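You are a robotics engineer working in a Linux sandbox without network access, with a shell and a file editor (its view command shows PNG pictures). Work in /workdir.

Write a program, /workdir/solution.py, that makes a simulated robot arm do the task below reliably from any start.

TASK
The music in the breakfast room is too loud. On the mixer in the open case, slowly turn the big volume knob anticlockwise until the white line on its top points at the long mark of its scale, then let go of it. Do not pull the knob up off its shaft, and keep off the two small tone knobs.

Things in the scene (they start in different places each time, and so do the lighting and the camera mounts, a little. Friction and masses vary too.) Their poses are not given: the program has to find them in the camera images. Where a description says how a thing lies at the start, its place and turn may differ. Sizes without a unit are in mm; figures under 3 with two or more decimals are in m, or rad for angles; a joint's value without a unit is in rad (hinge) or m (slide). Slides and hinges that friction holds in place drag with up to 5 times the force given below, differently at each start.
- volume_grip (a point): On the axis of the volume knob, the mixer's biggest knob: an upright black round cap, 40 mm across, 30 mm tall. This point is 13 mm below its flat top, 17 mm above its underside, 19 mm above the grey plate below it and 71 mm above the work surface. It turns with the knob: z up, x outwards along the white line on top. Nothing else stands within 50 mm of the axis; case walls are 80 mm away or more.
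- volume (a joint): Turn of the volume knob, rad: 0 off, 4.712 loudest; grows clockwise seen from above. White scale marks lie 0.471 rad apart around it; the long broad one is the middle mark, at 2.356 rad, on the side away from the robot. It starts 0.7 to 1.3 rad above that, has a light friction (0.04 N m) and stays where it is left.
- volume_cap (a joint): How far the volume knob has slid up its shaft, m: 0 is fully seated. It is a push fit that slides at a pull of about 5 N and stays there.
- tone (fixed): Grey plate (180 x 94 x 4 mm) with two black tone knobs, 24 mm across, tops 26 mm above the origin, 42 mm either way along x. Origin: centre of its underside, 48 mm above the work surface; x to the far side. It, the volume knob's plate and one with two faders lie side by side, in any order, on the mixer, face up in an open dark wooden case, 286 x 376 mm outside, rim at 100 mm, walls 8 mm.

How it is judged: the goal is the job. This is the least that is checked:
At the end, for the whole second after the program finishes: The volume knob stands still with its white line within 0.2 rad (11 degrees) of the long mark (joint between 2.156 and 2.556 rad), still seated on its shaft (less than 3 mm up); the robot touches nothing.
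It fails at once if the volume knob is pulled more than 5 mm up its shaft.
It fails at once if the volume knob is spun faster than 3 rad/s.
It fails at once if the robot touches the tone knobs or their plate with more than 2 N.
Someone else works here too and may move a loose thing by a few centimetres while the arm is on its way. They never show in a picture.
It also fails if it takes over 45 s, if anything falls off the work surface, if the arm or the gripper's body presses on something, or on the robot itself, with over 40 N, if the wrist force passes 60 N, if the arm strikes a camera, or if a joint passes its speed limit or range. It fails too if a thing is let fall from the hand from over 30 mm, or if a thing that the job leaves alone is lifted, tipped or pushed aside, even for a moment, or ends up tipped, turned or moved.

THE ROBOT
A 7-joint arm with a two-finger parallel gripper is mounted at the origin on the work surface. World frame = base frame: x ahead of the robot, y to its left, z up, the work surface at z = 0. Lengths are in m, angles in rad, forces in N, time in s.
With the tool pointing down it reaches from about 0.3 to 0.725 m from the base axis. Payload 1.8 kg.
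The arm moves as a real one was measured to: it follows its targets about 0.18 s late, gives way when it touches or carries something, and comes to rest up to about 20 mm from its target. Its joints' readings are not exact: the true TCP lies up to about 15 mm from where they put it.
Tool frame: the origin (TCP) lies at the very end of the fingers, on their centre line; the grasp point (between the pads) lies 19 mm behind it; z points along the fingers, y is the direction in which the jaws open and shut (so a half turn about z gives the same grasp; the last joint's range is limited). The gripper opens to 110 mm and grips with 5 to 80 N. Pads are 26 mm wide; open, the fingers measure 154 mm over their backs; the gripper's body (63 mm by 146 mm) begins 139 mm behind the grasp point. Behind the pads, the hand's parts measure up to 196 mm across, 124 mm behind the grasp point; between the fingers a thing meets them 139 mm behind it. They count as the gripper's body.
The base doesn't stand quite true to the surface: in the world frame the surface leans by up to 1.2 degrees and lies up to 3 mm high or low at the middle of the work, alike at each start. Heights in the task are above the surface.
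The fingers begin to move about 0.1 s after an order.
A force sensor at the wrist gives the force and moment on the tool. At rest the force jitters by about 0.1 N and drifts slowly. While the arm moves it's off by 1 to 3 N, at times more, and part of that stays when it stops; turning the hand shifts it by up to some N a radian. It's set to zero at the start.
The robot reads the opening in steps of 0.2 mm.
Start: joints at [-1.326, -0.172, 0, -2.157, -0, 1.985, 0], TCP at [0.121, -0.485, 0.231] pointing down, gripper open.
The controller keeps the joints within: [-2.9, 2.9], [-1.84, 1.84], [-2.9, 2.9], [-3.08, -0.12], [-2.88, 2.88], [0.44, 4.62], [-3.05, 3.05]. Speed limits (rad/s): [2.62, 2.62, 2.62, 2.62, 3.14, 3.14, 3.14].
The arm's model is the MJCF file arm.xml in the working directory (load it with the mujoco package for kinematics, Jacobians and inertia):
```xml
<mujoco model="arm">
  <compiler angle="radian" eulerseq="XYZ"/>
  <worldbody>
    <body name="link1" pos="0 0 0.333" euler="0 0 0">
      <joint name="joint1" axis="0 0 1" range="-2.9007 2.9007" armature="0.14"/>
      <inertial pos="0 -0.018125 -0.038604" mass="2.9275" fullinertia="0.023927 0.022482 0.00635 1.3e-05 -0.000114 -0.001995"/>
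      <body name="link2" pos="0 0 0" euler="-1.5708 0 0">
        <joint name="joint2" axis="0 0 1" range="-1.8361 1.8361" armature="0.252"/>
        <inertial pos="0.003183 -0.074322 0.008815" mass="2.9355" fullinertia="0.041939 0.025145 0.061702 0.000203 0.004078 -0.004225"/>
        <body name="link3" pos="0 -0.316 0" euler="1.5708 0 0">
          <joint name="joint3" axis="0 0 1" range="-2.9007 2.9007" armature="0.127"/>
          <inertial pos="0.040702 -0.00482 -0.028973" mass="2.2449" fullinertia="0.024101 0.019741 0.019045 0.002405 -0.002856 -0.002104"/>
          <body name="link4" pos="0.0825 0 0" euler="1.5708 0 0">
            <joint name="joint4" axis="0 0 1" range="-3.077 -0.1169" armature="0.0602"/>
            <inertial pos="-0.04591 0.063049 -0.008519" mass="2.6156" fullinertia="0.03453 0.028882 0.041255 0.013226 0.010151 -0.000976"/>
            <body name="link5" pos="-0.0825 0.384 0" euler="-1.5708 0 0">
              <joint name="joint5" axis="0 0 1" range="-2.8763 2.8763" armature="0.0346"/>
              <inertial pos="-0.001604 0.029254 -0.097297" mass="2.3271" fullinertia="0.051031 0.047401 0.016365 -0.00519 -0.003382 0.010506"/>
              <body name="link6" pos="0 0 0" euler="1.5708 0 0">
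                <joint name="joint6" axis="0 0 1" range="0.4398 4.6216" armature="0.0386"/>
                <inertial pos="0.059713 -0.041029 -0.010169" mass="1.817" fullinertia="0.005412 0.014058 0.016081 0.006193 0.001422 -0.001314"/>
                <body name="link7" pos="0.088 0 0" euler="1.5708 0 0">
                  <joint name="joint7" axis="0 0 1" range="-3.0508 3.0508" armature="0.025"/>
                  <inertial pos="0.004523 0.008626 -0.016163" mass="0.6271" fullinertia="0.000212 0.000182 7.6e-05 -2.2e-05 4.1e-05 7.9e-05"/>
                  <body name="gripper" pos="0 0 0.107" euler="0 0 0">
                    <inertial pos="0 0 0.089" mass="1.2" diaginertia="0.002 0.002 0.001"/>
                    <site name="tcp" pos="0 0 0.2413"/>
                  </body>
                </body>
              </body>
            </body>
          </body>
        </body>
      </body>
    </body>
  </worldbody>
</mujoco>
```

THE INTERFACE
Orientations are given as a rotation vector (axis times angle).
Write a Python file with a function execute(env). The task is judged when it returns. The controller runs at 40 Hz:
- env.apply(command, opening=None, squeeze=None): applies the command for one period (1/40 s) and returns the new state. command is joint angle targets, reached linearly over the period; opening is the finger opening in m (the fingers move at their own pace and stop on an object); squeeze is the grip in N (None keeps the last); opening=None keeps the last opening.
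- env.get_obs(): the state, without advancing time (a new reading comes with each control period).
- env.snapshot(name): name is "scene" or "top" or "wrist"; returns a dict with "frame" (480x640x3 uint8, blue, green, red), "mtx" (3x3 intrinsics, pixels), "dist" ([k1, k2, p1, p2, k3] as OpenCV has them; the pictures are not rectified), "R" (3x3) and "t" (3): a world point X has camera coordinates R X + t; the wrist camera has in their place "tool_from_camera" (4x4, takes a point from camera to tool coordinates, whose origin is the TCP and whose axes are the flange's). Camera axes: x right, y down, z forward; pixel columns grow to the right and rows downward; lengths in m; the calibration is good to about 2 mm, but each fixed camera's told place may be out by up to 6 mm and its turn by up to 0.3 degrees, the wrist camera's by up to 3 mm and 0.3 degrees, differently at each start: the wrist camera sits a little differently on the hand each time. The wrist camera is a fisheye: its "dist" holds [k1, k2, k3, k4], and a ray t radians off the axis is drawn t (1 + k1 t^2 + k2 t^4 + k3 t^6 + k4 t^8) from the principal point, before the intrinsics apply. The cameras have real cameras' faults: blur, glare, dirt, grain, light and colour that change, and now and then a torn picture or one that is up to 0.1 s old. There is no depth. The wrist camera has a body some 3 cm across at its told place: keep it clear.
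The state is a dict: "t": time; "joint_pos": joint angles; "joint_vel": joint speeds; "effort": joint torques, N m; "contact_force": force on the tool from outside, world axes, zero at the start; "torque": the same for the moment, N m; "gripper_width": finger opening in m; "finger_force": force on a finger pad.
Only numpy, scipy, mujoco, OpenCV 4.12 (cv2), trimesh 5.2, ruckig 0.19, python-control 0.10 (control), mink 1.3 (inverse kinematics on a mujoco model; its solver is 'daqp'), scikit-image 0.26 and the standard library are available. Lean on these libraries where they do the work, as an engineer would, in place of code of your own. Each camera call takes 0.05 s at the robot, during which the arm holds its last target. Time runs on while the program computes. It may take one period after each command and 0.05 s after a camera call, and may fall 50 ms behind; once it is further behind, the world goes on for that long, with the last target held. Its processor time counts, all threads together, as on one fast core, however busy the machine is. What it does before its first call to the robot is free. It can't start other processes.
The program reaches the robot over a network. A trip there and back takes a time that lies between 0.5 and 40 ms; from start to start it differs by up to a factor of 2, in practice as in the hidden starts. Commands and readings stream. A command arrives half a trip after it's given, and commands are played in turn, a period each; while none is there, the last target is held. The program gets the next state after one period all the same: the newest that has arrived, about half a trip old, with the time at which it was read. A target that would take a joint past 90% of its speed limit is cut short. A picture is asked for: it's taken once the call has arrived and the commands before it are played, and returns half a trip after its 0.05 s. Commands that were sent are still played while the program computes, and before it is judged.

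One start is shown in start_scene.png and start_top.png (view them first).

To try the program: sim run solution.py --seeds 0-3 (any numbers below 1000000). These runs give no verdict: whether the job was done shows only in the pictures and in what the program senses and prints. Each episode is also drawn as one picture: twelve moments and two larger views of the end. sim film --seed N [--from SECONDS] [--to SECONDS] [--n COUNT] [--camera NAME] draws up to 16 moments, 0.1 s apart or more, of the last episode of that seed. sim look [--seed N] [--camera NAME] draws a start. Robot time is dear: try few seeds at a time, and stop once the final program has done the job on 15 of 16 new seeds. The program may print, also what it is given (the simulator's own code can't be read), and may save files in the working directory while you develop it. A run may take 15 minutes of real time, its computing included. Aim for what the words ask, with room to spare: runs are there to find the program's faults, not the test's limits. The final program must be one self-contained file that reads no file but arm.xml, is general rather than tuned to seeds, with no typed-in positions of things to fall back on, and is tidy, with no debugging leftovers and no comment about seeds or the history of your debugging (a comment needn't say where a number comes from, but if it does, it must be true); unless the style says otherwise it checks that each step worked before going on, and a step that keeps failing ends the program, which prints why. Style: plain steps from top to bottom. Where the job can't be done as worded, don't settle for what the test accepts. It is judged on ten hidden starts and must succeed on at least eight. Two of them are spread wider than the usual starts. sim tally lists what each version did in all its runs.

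View /workdir/start_scene.png

View /workdir/start_top.png

```bash
cd /workdir; ls -la; sim --help; sim run --help; sim look --help; sim film --help; nproc
```

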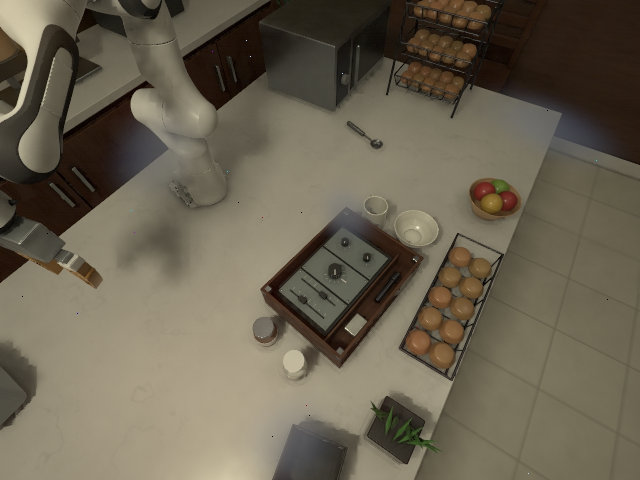

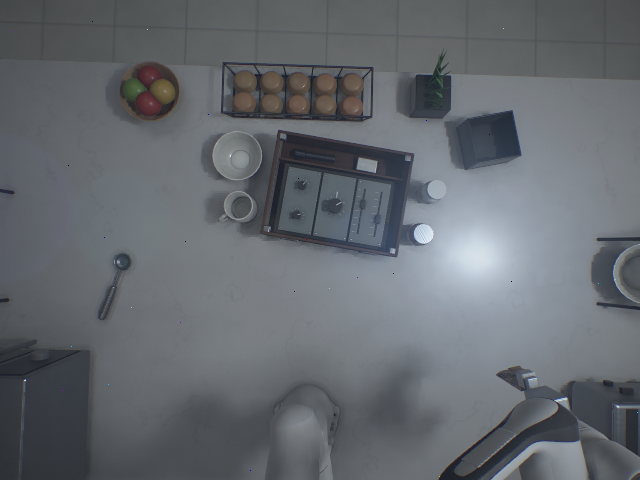

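```text
total 672
drwxr-xr-x  3 agent agent   4096 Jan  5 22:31 .
drwxr-xr-x 23 root  root    4096 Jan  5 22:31 ..
-rw-r--r--  1 agent agent   2518 Jan  1  1970 arm.xml
drwxr-xr-x  2 agent agent   4096 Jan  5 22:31 pics
-rw-r--r--  1 agent agent 357657 Jan  1  1970 start_scene.png
-rw-r--r--  1 agent agent 308584 Jan  1  1970 start_top.png
usage: sim [-h] {run,look,film,tally} ...

positional arguments:
  {run,look,film,tally}

options:
  -h, --help            show this help message and exit
usage: sim run [-h] [--seeds SEEDS] [--film] program

positional arguments:
  program

options:
  -h, --help     show this help message and exit
  --seeds SEEDS
  --film
usage: sim look [-h] [--seed SEED] [--camera CAMERA]

options:
  -h, --help       show this help message and exit
  --seed SEED
  --camera CAMERA
usage: sim film [-h] [--seed SEED] [--from START] [--to STOP] [--n N]
                [--camera CAMERA]

options:
  -h, --help       show this help message and exit
  --seed SEED
  --from START
  --to STOP
  --n N
  --camera CAMERA
4
```

```bash
cd /workdir; for s in 1 2 3 4 5 6; do sim look --seed $s --camera top; done; sim look --seed 1 --camera wrist; sim look --seed 1; ls pics; sim tally
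```

```text
picture: /workdir/pics/look_1.png
picture: /workdir/pics/look_2.png
picture: /workdir/pics/look_3.png
picture: /workdir/pics/look_4.png
picture: /workdir/pics/look_5.png
picture: /workdir/pics/look_6.png
picture: /workdir/pics/look_7.png
picture: /workdir/pics/look_8.png
look_1.png
look_2.png
look_3.png
look_4.png
look_5.png
look_6.png
look_7.png
look_8.png
no runs yet
```

```bash
cd /workdir; python -c "
import cv2,numpy as np
I=[cv2.imread(f'pics/look_{i}.png') for i in range(1,9)]
print([i.shape for i in I])
I.append(I[0]*0)
cv2.imwrite('m.png',np.vstack([np.hstack(I[k:k+3]) for k in (0,3,6)]))"
```

View /workdir/m.png

```text
[(480, 640, 3), (480, 640, 3), (480, 640, 3), (480, 640, 3), (480, 640, 3), (480, 640, 3), (480, 640, 3), (480, 640, 3)]
```

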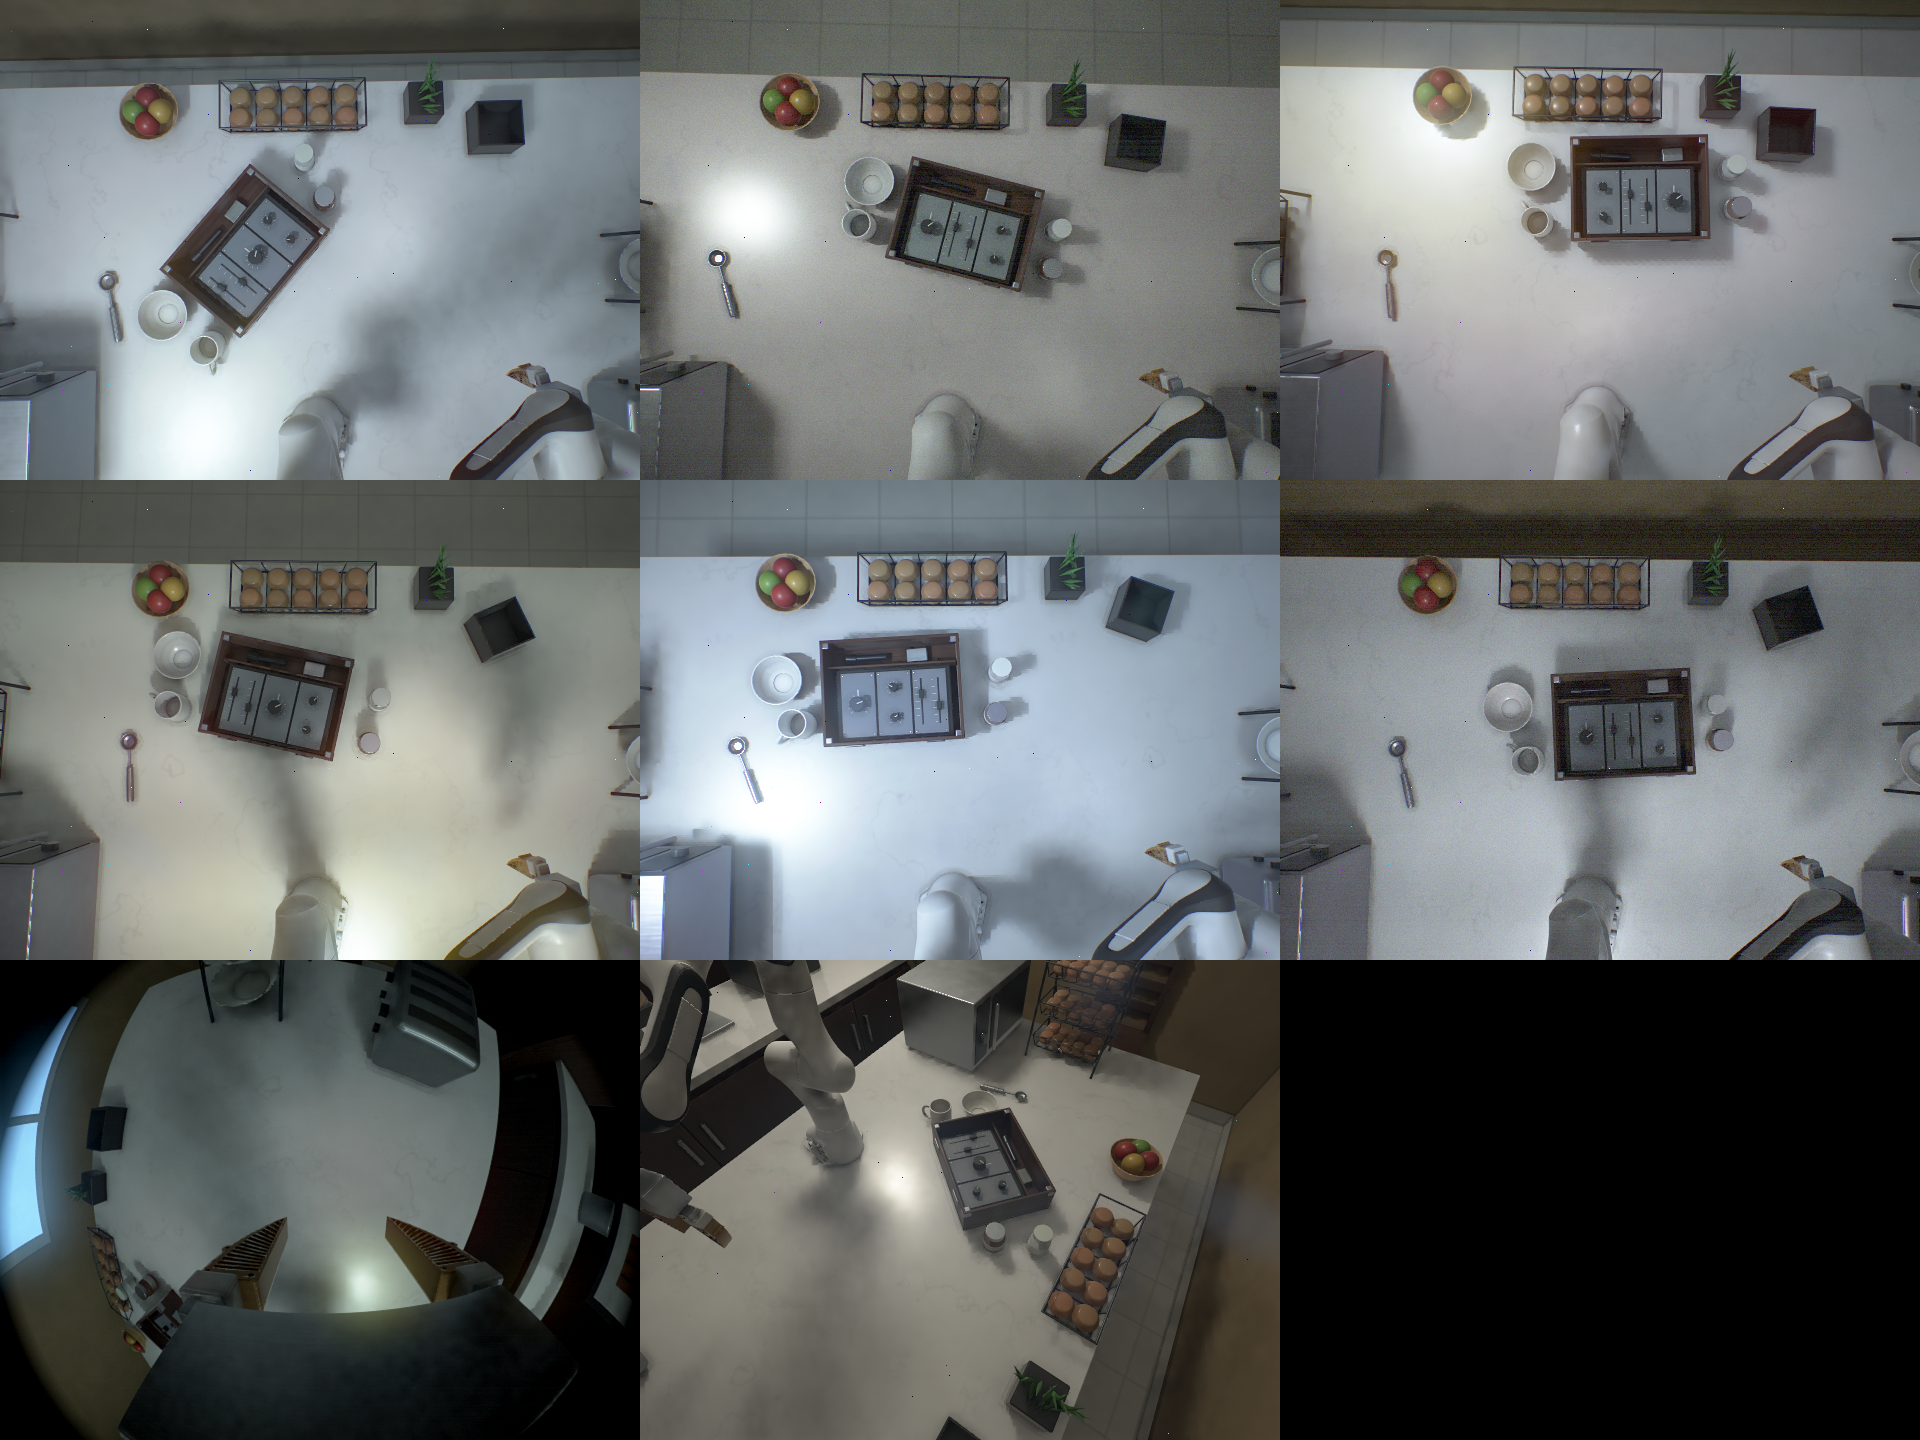

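```bash
cd /workdir; mkdir -p d; cat > grab.py <<'E'
import pickle,time,numpy as np
def execute(env):
    o=env.get_obs()
    d={n:[env.snapshot(n) for _ in range(3)] for n in ("top","scene","wrist")}
    d['obs']=o
    name=f"d/start_{time.time_ns()}_{int(d['top'][0]['frame'].sum())}.pkl"
    pickle.dump(d,open(name,"wb"));print(name)
    np.set_printoptions(precision=4,suppress=True)
    for n in ("top","scene","wrist"): print(n,{k:v for k,v in d[n][0].items() if k!='frame'})
    print(o)
E
sim run grab.py --seeds 1-2; ls d
```

```text
seed 1: ran (1.79 s)
  peaks (forces smoothed over 0.04 s; joint_speed as a share of its limit): {'wrist_N': 0.05, 'joint_speed': 0.0}
  printed:
    d/start_1799188338811149821_123083498.pkl
    top {'mtx': array([[428.95 ,   0.   , 320.86 ],
           [  0.   , 428.95 , 239.125],
           [  0.   ,   0.   ,   1.   ]]), 'dist': array([0., 0., 0., 0., 0.]), 'R': array([[-0.0201, -0.9997, -0.0126],
           [-0.9964,  0.0211, -0.0822],
           [ 0.0824,  0.0109, -0.9965]]), 't': array([-0.0045,  0.5137,  1.214 ])}
    scene {'mtx': array([[332.1778,   0.    , 319.5   ],
           [  0.    , 332.1778, 239.5   ],
           [  0.    ,   0.    ,   1.    ]]), 'dist': array([ 0.001 , -0.0002,  0.    ,  0.    ,  0.    ]), 'R': array([[ 0.843 ,  0.5378,  0.0131],
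           [ 0.4533, -0.6969, -0.5557],
           [-0.2897,  0.4744, -0.8313]]), 't': array([-0.4188, -0.1845,  1.194 ])}
    wrist {'mtx': array([[213.91,   0.  , 319.01],
           [  0.  , 214.27, 244.18],
           [  0.  ,   0.  ,   1.  ]]), 'dist': array([-0.0185, -0.0069,  0.0015, -0.0001]), 'tool_from_camera': array([[ 0.0005, -0.971 , -0.2389,  0.0787],
           [ 1.    ,  0.0006, -0.0004, -0.0211],
           [ 0.0005, -0.2389,  0.971 , -0.2219],
           [ 0.    ,  0.    ,  0.    ,  1.    ]])}
    {'t': 0.0, 'joint_pos': array([-1.326 , -0.1651,  0.    , -2.1561,  0.    ,  1.9855, -0.    ]), 'joint_vel': array([-0.0007, -0.0002,  0.0012,  0.0005,  0.0006,  0.0008,  0.0007]), 'effort': array([ -0.1382, -27.767 ,  -0.2846,  25.658 ,   0.7436,   2.7601,
            -0.0592]), 'contact_force': array([0., 0., 0.]), 'torque': array([ 0.0035, -0.0081,  0.0024]), 'finger_force': 0.0, 'gripper_width': 0.110484}
seed 2: ran (1.78 s)
  peaks (forces smoothed over 0.04 s; joint_speed as a share of its limit): {'wrist_N': 0.05, 'joint_speed': 0.0}
  printed:
    d/start_1799188338909529731_107237157.pkl
    top {'mtx': array([[428.95 ,   0.   , 320.86 ],
           [  0.   , 428.95 , 239.125],
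           [  0.   ,   0.   ,   1.   ]]), 'dist': array([0., 0., 0., 0., 0.]), 'R': array([[ 0.0146, -0.9998,  0.0156],
           [-0.9969, -0.0157, -0.0777],
           [ 0.0779, -0.0144, -0.9969]]), 't': array([-0.0374,  0.5193,  1.2204])}
    scene {'mtx': array([[332.1778,   0.    , 319.5   ],
           [  0.    , 332.1778, 239.5   ],
           [  0.    ,   0.    ,   1.    ]]), 'dist': array([ 0.001 , -0.0002,  0.    ,  0.    ,  0.    ]), 'R': array([[ 0.8266,  0.5628, -0.0042],
           [ 0.4807, -0.7098, -0.515 ],
           [-0.2928,  0.4237, -0.8572]]), 't': array([-0.4076, -0.2243,  1.21  ])}
    wrist {'mtx': array([[213.91,   0.  , 319.01],
           [  0.  , 214.27, 244.18],
           [  0.  ,   0.  ,   1.  ]]), 'dist': array([-0.0185, -0.0069,  0.0015, -0.0001]), 'tool_from_camera': array([[ 0.0005, -0.971 , -0.2389,  0.0788],
           [ 1.    ,  0.0006, -0.0004, -0.0211],
           [ 0.0005, -0.2389,  0.971 , -0.2219],
           [ 0.    ,  0.    ,  0.    ,  1.    ]])}
    {'t': 0.0, 'joint_pos': array([-1.326 , -0.1651,  0.    , -2.1561, -0.    ,  1.9855,  0.    ]), 'joint_vel': array([ 0.0005,  0.0001,  0.0008, -0.0008,  0.0005,  0.0004,  0.0004]), 'effort': array([ -0.1412, -27.7851,  -0.314 ,  25.6344,   0.7314,   2.7539,
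            -0.0801]), 'contact_force': array([0., 0., 0.]), 'torque': array([ 0.0009,  0.0047, -0.0025]), 'finger_force': 0.0, 'gripper_width': 0.110484}
2 run
start_1799188338811149821_123083498.pkl
start_1799188338909529731_107237157.pkl
```

```bash
cd /workdir; cat > v.py <<'E'
import pickle,glob,cv2,numpy as np
out=[]
for f,c in zip(sorted(glob.glob('d/start*')),[(0.47,0.17),(0.53,-0.03)]):
    d=pickle.load(open(f,'rb'));s=d['top'][0]
    g=np.arange(-0.22,0.22,0.0005)
    X,Y=np.meshgrid(c[0]-g,c[1]-g,indexing='ij')
    P=np.stack([X,Y,X*0+0.052],-1)@s['R'].T+s['t']
    uv=(P@s['mtx'].T);uv=(uv[...,:2]/uv[...,2:]).astype('f4')
    fr=np.median([k['frame'] for k in d['top']],0).astype('u1')
    out.append(cv2.remap(fr,uv,None,cv2.INTER_CUBIC))
    print(-s['R'].T@s['t'],-d['scene'][0]['R'].T@d['scene'][0]['t'])
cv2.imwrite('m.png',np.hstack(out))
E
python v.py; mkdir -p looks; for s in $(seq 100 139); do p=$(sim look --seed $s --camera top | cut -d' ' -f2); cp $p looks/top_$s.png; done; ls looks | wc -l
```

View /workdir/m.png

```text
[ 0.41170433 -0.02859499  1.25196356] [ 0.7825654  -0.46976778  0.8954788 ]
[ 0.42312375 -0.01169495  1.25746712] [ 0.79903544 -0.44244553  0.91993368]
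40
```

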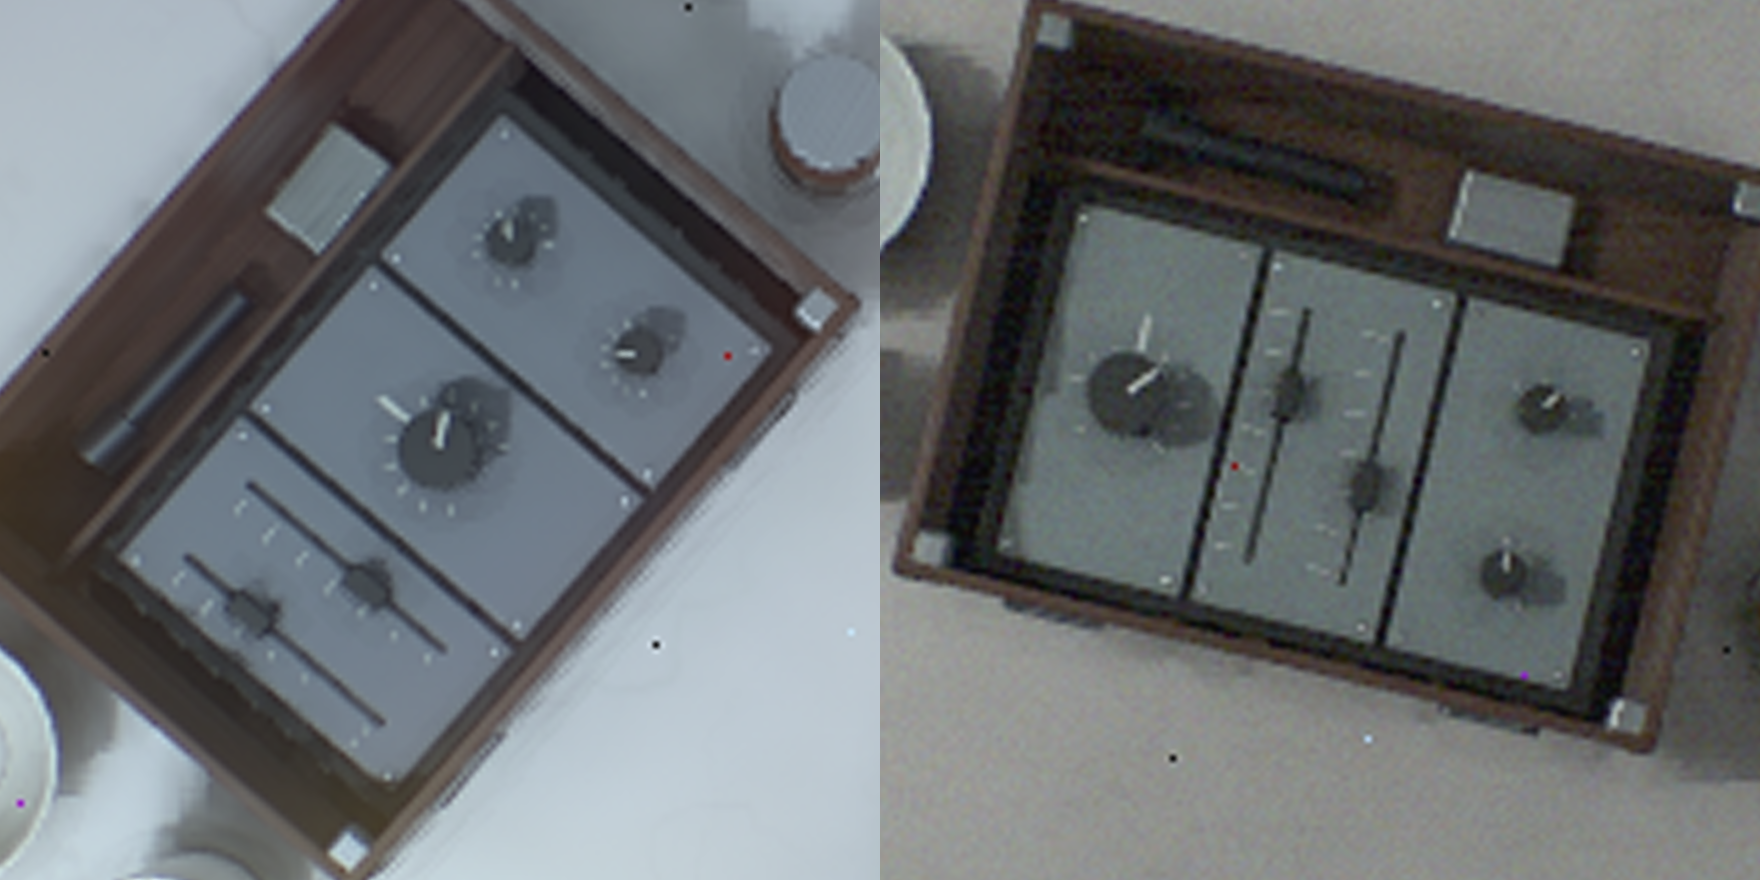

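```bash
cd /workdir; cat > vis0.py <<'E'
import cv2, numpy as np
from scipy.spatial.transform import Rotation
cv2.setNumThreads(1)
PLATE_Z=0.052; PLATE_HALF=np.array([0.090,0.047]); PLATE_PITCH=0.100; KNOB_R=0.02; KNOB_H=0.032
def pose(xyz, yaw=0.0):
    T=np.eye(4); T[:3,:3]=Rotation.from_euler("z",yaw).as_matrix(); T[:3,3]=xyz; return T
def transform(T,p): return p@T[:3,:3].T+T[:3,3]
def grid(xs,ys,z):
    x,y=np.meshgrid(xs,ys,indexing="ij"); return np.stack([x,y,np.full_like(x,z)],-1)
def polar(r,a,z):
    r,a=np.meshgrid(r,a,indexing="ij"); return np.stack([r*np.cos(a),r*np.sin(a),np.full_like(r,z)],-1)
class View:
    def __init__(s,shot,tool=None):
        s.K,s.dist=np.asarray(shot["mtx"]),np.asarray(shot["dist"])
        s.fisheye="tool_from_camera" in shot
        if s.fisheye: s.cam=np.linalg.inv(tool@shot["tool_from_camera"])
        else:
            s.cam=np.eye(4); s.cam[:3,:3],s.cam[:3,3]=shot["R"],shot["t"]
        s.frame=shot["frame"]
        s.grey=np.log(cv2.cvtColor(shot["frame"],cv2.COLOR_BGR2GRAY).astype(np.float32)+10)
    def project(s,pts):
        p=transform(s.cam,pts)
        if s.fisheye:
            r=np.hypot(p[...,0],p[...,1])+1e-12; t=np.arctan2(r,p[...,2])
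            xy=p[...,:2]*(t*np.polyval([*s.dist[::-1],1],t*t)/r)[...,None]
        else:
            xy=p[...,:2]/p[...,2:]
            k1,k2,_,_,k3=s.dist
            xy=xy*np.polyval([k3,k2,k1,1],(xy**2).sum(-1))[...,None]
        return (xy*np.diag(s.K)[:2]+s.K[:2,2]).astype(np.float32)
    def sample(s,pts,img=None):
        return cv2.remap(s.grey if img is None else img,s.project(pts),None,cv2.INTER_LINEAR,borderMode=cv2.BORDER_REPLICATE)
def match_plates(view,xs,ys,yaws,cell):
    plan=cv2.GaussianBlur(view.sample(grid(xs,ys,PLATE_Z)),(0,0),0.7)
    n=round(0.21/cell); span=np.arange(-n,n+1)*cell
    best=(-1,None)
    for yaw in yaws:
        p=np.abs(transform(pose([0,0,0],-yaw),grid(span,span,0)))
        x,y=p[...,0],p[...,1]
        out=np.maximum(x-PLATE_HALF[0],np.minimum(y,abs(y-PLATE_PITCH))-PLATE_HALF[1])
        t=np.clip(0.5-out/(1.5*cell),0,1).astype(np.float32)
        m=(abs(out)<0.016).astype(np.float32)
        t=(t-t[m>0].mean())*m; N=m.sum()
        s1=cv2.matchTemplate(plan,m,cv2.TM_CCORR); s2=cv2.matchTemplate(plan*plan,m,cv2.TM_CCORR)
        sc=cv2.matchTemplate(plan,t,cv2.TM_CCORR)/np.sqrt((s2-s1*s1/N+0.01*N)*(t*t).sum())
        i,j=np.unravel_index(sc.argmax(),sc.shape)
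        if sc[i,j]>best[0]: best=(sc[i,j],pose([xs[i+n],ys[j+n],PLATE_Z],yaw))
    return best
def find_top(view):
    cell=0.005
    sc,T=match_plates(view,np.arange(0.05,0.98,cell),np.arange(-0.7,0.7,cell),np.radians(np.arange(-90,90,4)),cell)
    if T[:2,0]@T[:2,3]<0: T=T@pose([0,0,0],np.pi)
    dark=[]
    a=np.linspace(0,2*np.pi,32,endpoint=False)
    for k in(-1,0,1):
        P=T@pose([0,k*PLATE_PITCH,0])
        pl=np.median(view.sample(transform(P,grid(np.linspace(-.08,.08,30),np.linspace(-.04,.04,15),0))))
        dark.append(pl-np.percentile(view.sample(transform(P,polar(np.linspace(.004,.015,6),a,KNOB_H))),65))
    k=int(np.argmax(dark))-1
    return sc,np.array(dark),k,T@pose([0,k*PLATE_PITCH,0])
E
cat > t.py <<'E'
from vis0 import *
import pickle,glob,time
s=pickle.load(open(sorted(glob.glob('d/start*'))[0],'rb'))['top'][0]
out=[]
for f in sorted(glob.glob('looks/top*')):
    s['frame']=cv2.imread(f);v=View(s);t=time.process_time()
    sc,d,k,T=find_top(v)
    print(f,round(float(sc),2),d.round(2),T[:2,3].round(3),round(np.hypot(*T[:2,3]),3),round(np.degrees(np.arctan2(T[1,0],T[0,0]))),round(np.degrees(np.arctan2(T[1,3],T[0,3]))),round(time.process_time()-t,2))
    g=-np.arange(-.11,.11,.001)
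    im=v.sample(transform(T,grid(g,g,KNOB_H)),v.frame);cv2.circle(im,(110,110),20,(0,0,255));out.append(im)
cv2.imwrite('m.png',np.vstack([np.hstack(out[i:i+8]) for i in range(0,40,8)]))
E
python t.py
```

View /workdir/m.png

```text
looks/top_100.png 0.85 [ 0.   -0.03  0.56] [0.542 0.099] 0.551 -42 10 0.2
looks/top_101.png 0.82 [ 0.52 -0.03 -0.03] [ 0.565 -0.097] 0.573 30 -10 0.13
looks/top_102.png 0.86 [-0.02 -0.01  0.49] [0.517 0.213] 0.56 -10 22 0.13
looks/top_103.png 0.83 [ 0.    0.42 -0.06] [ 0.47  -0.105] 0.482 6 -13 0.13
looks/top_104.png 0.86 [-0.02  0.01  0.78] [0.573 0.23 ] 0.618 -2 22 0.12
looks/top_105.png 0.81 [ 0.38 -0.02 -0.01] [0.545 0.041] 0.546 -6 4 0.13
looks/top_106.png 0.87 [-0.02 -0.    0.53] [0.57  0.034] 0.571 -6 3 0.12
looks/top_107.png 0.87 [-0.01  0.5  -0.05] [0.51  0.095] 0.519 18 11 0.13
looks/top_108.png 0.83 [ 0.    0.49 -0.03] [ 0.505 -0.065] 0.509 -26 -7 0.13
looks/top_109.png 0.79 [-0.06  0.43 -0.05] [0.46  0.115] 0.474 10 14 0.13
looks/top_110.png 0.85 [-0.03 -0.    0.49] [0.562 0.148] 0.582 -10 15 0.12
looks/top_111.png 0.76 [ 0.44 -0.03 -0.  ] [ 0.514 -0.105] 0.524 26 -12 0.12
looks/top_112.png 0.86 [-0.02  0.    0.42] [0.542 0.173] 0.569 -22 18 0.12
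looks/top_113.png 0.83 [ 0.53 -0.09 -0.  ] [ 0.507 -0.108] 0.519 10 -12 0.12
looks/top_114.png 0.88 [ 0.01 -0.02  0.54] [0.468 0.013] 0.468 22 2 0.12
looks/top_115.png 0.66 [ 0.26  0.   -0.01] [ 0.483 -0.18 ] 0.516 2 -20 0.13
looks/top_116.png 0.64 [ 0.34 -0.05 -0.03] [0.539 0.003] 0.539 14 0 0.12
looks/top_117.png 0.88 [-0.02  0.52 -0.03] [ 0.49  -0.015] 0.49 6 -2 0.13
looks/top_118.png 0.85 [ 0.54 -0.05 -0.01] [ 0.488 -0.038] 0.489 -22 -4 0.12
looks/top_119.png 0.85 [-0.04  0.36 -0.04] [0.51 0.09] 0.518 6 10 0.13
looks/top_120.png 0.84 [-0.04 -0.04  0.44] [0.6   0.099] 0.608 6 9 0.13
looks/top_121.png 0.87 [ 0.49  0.   -0.01] [ 0.416 -0.192] 0.458 -14 -25 0.13
looks/top_122.png 0.81 [ 0.54 -0.   -0.03] [ 0.56  -0.154] 0.58 -6 -15 0.12
looks/top_123.png 0.73 [-0.01  0.39 -0.01] [0.565 0.005] 0.565 -2 1 0.12
looks/top_124.png 0.88 [ 0.52 -0.02 -0.  ] [0.525 0.003] 0.525 30 0 0.12
looks/top_125.png 0.77 [ 0.38  0.01 -0.04] [ 0.487 -0.19 ] 0.522 -2 -21 0.12
looks/top_126.png 0.9 [-0.01 -0.01  0.53] [0.47  0.147] 0.492 30 17 0.12
looks/top_127.png 0.77 [-0.01 -0.02  0.29] [0.456 0.072] 0.461 14 9 0.12
looks/top_128.png 0.88 [-0.03  0.51 -0.01] [0.63  0.015] 0.63 2 1 0.12
looks/top_129.png 0.87 [-0.06  0.44 -0.06] [ 0.59  -0.045] 0.592 6 -4 0.12
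looks/top_130.png 0.81 [ 0.01 -0.02  0.52] [0.419 0.085] 0.428 18 11 0.12
looks/top_131.png 0.87 [-0.02  0.58 -0.04] [ 0.58  -0.035] 0.581 -18 -3 0.12
looks/top_132.png 0.82 [-0.01  0.    0.41] [0.418 0.204] 0.465 46 26 0.13
looks/top_133.png 0.89 [ 0.01 -0.03  0.54] [0.51  0.039] 0.511 6 4 0.13
looks/top_134.png 0.86 [-0.03  0.45 -0.  ] [ 0.46  -0.035] 0.461 2 -4 0.13
looks/top_135.png 0.89 [ 0.53 -0.03 -0.02] [ 0.592 -0.039] 0.593 50 -4 0.12
looks/top_136.png 0.82 [-0.02 -0.03  0.52] [0.635 0.129] 0.648 6 12 0.13
looks/top_137.png 0.87 [ 0.42 -0.01 -0.03] [ 0.471 -0.157] 0.496 -14 -18 0.13
looks/top_138.png 0.91 [ 0.   -0.03  0.48] [0.481 0.142] 0.501 14 16 0.13
looks/top_139.png 0.83 [ 0.42 -0.    0.01] [0.433 0.007] 0.433 -10 1 0.13
```

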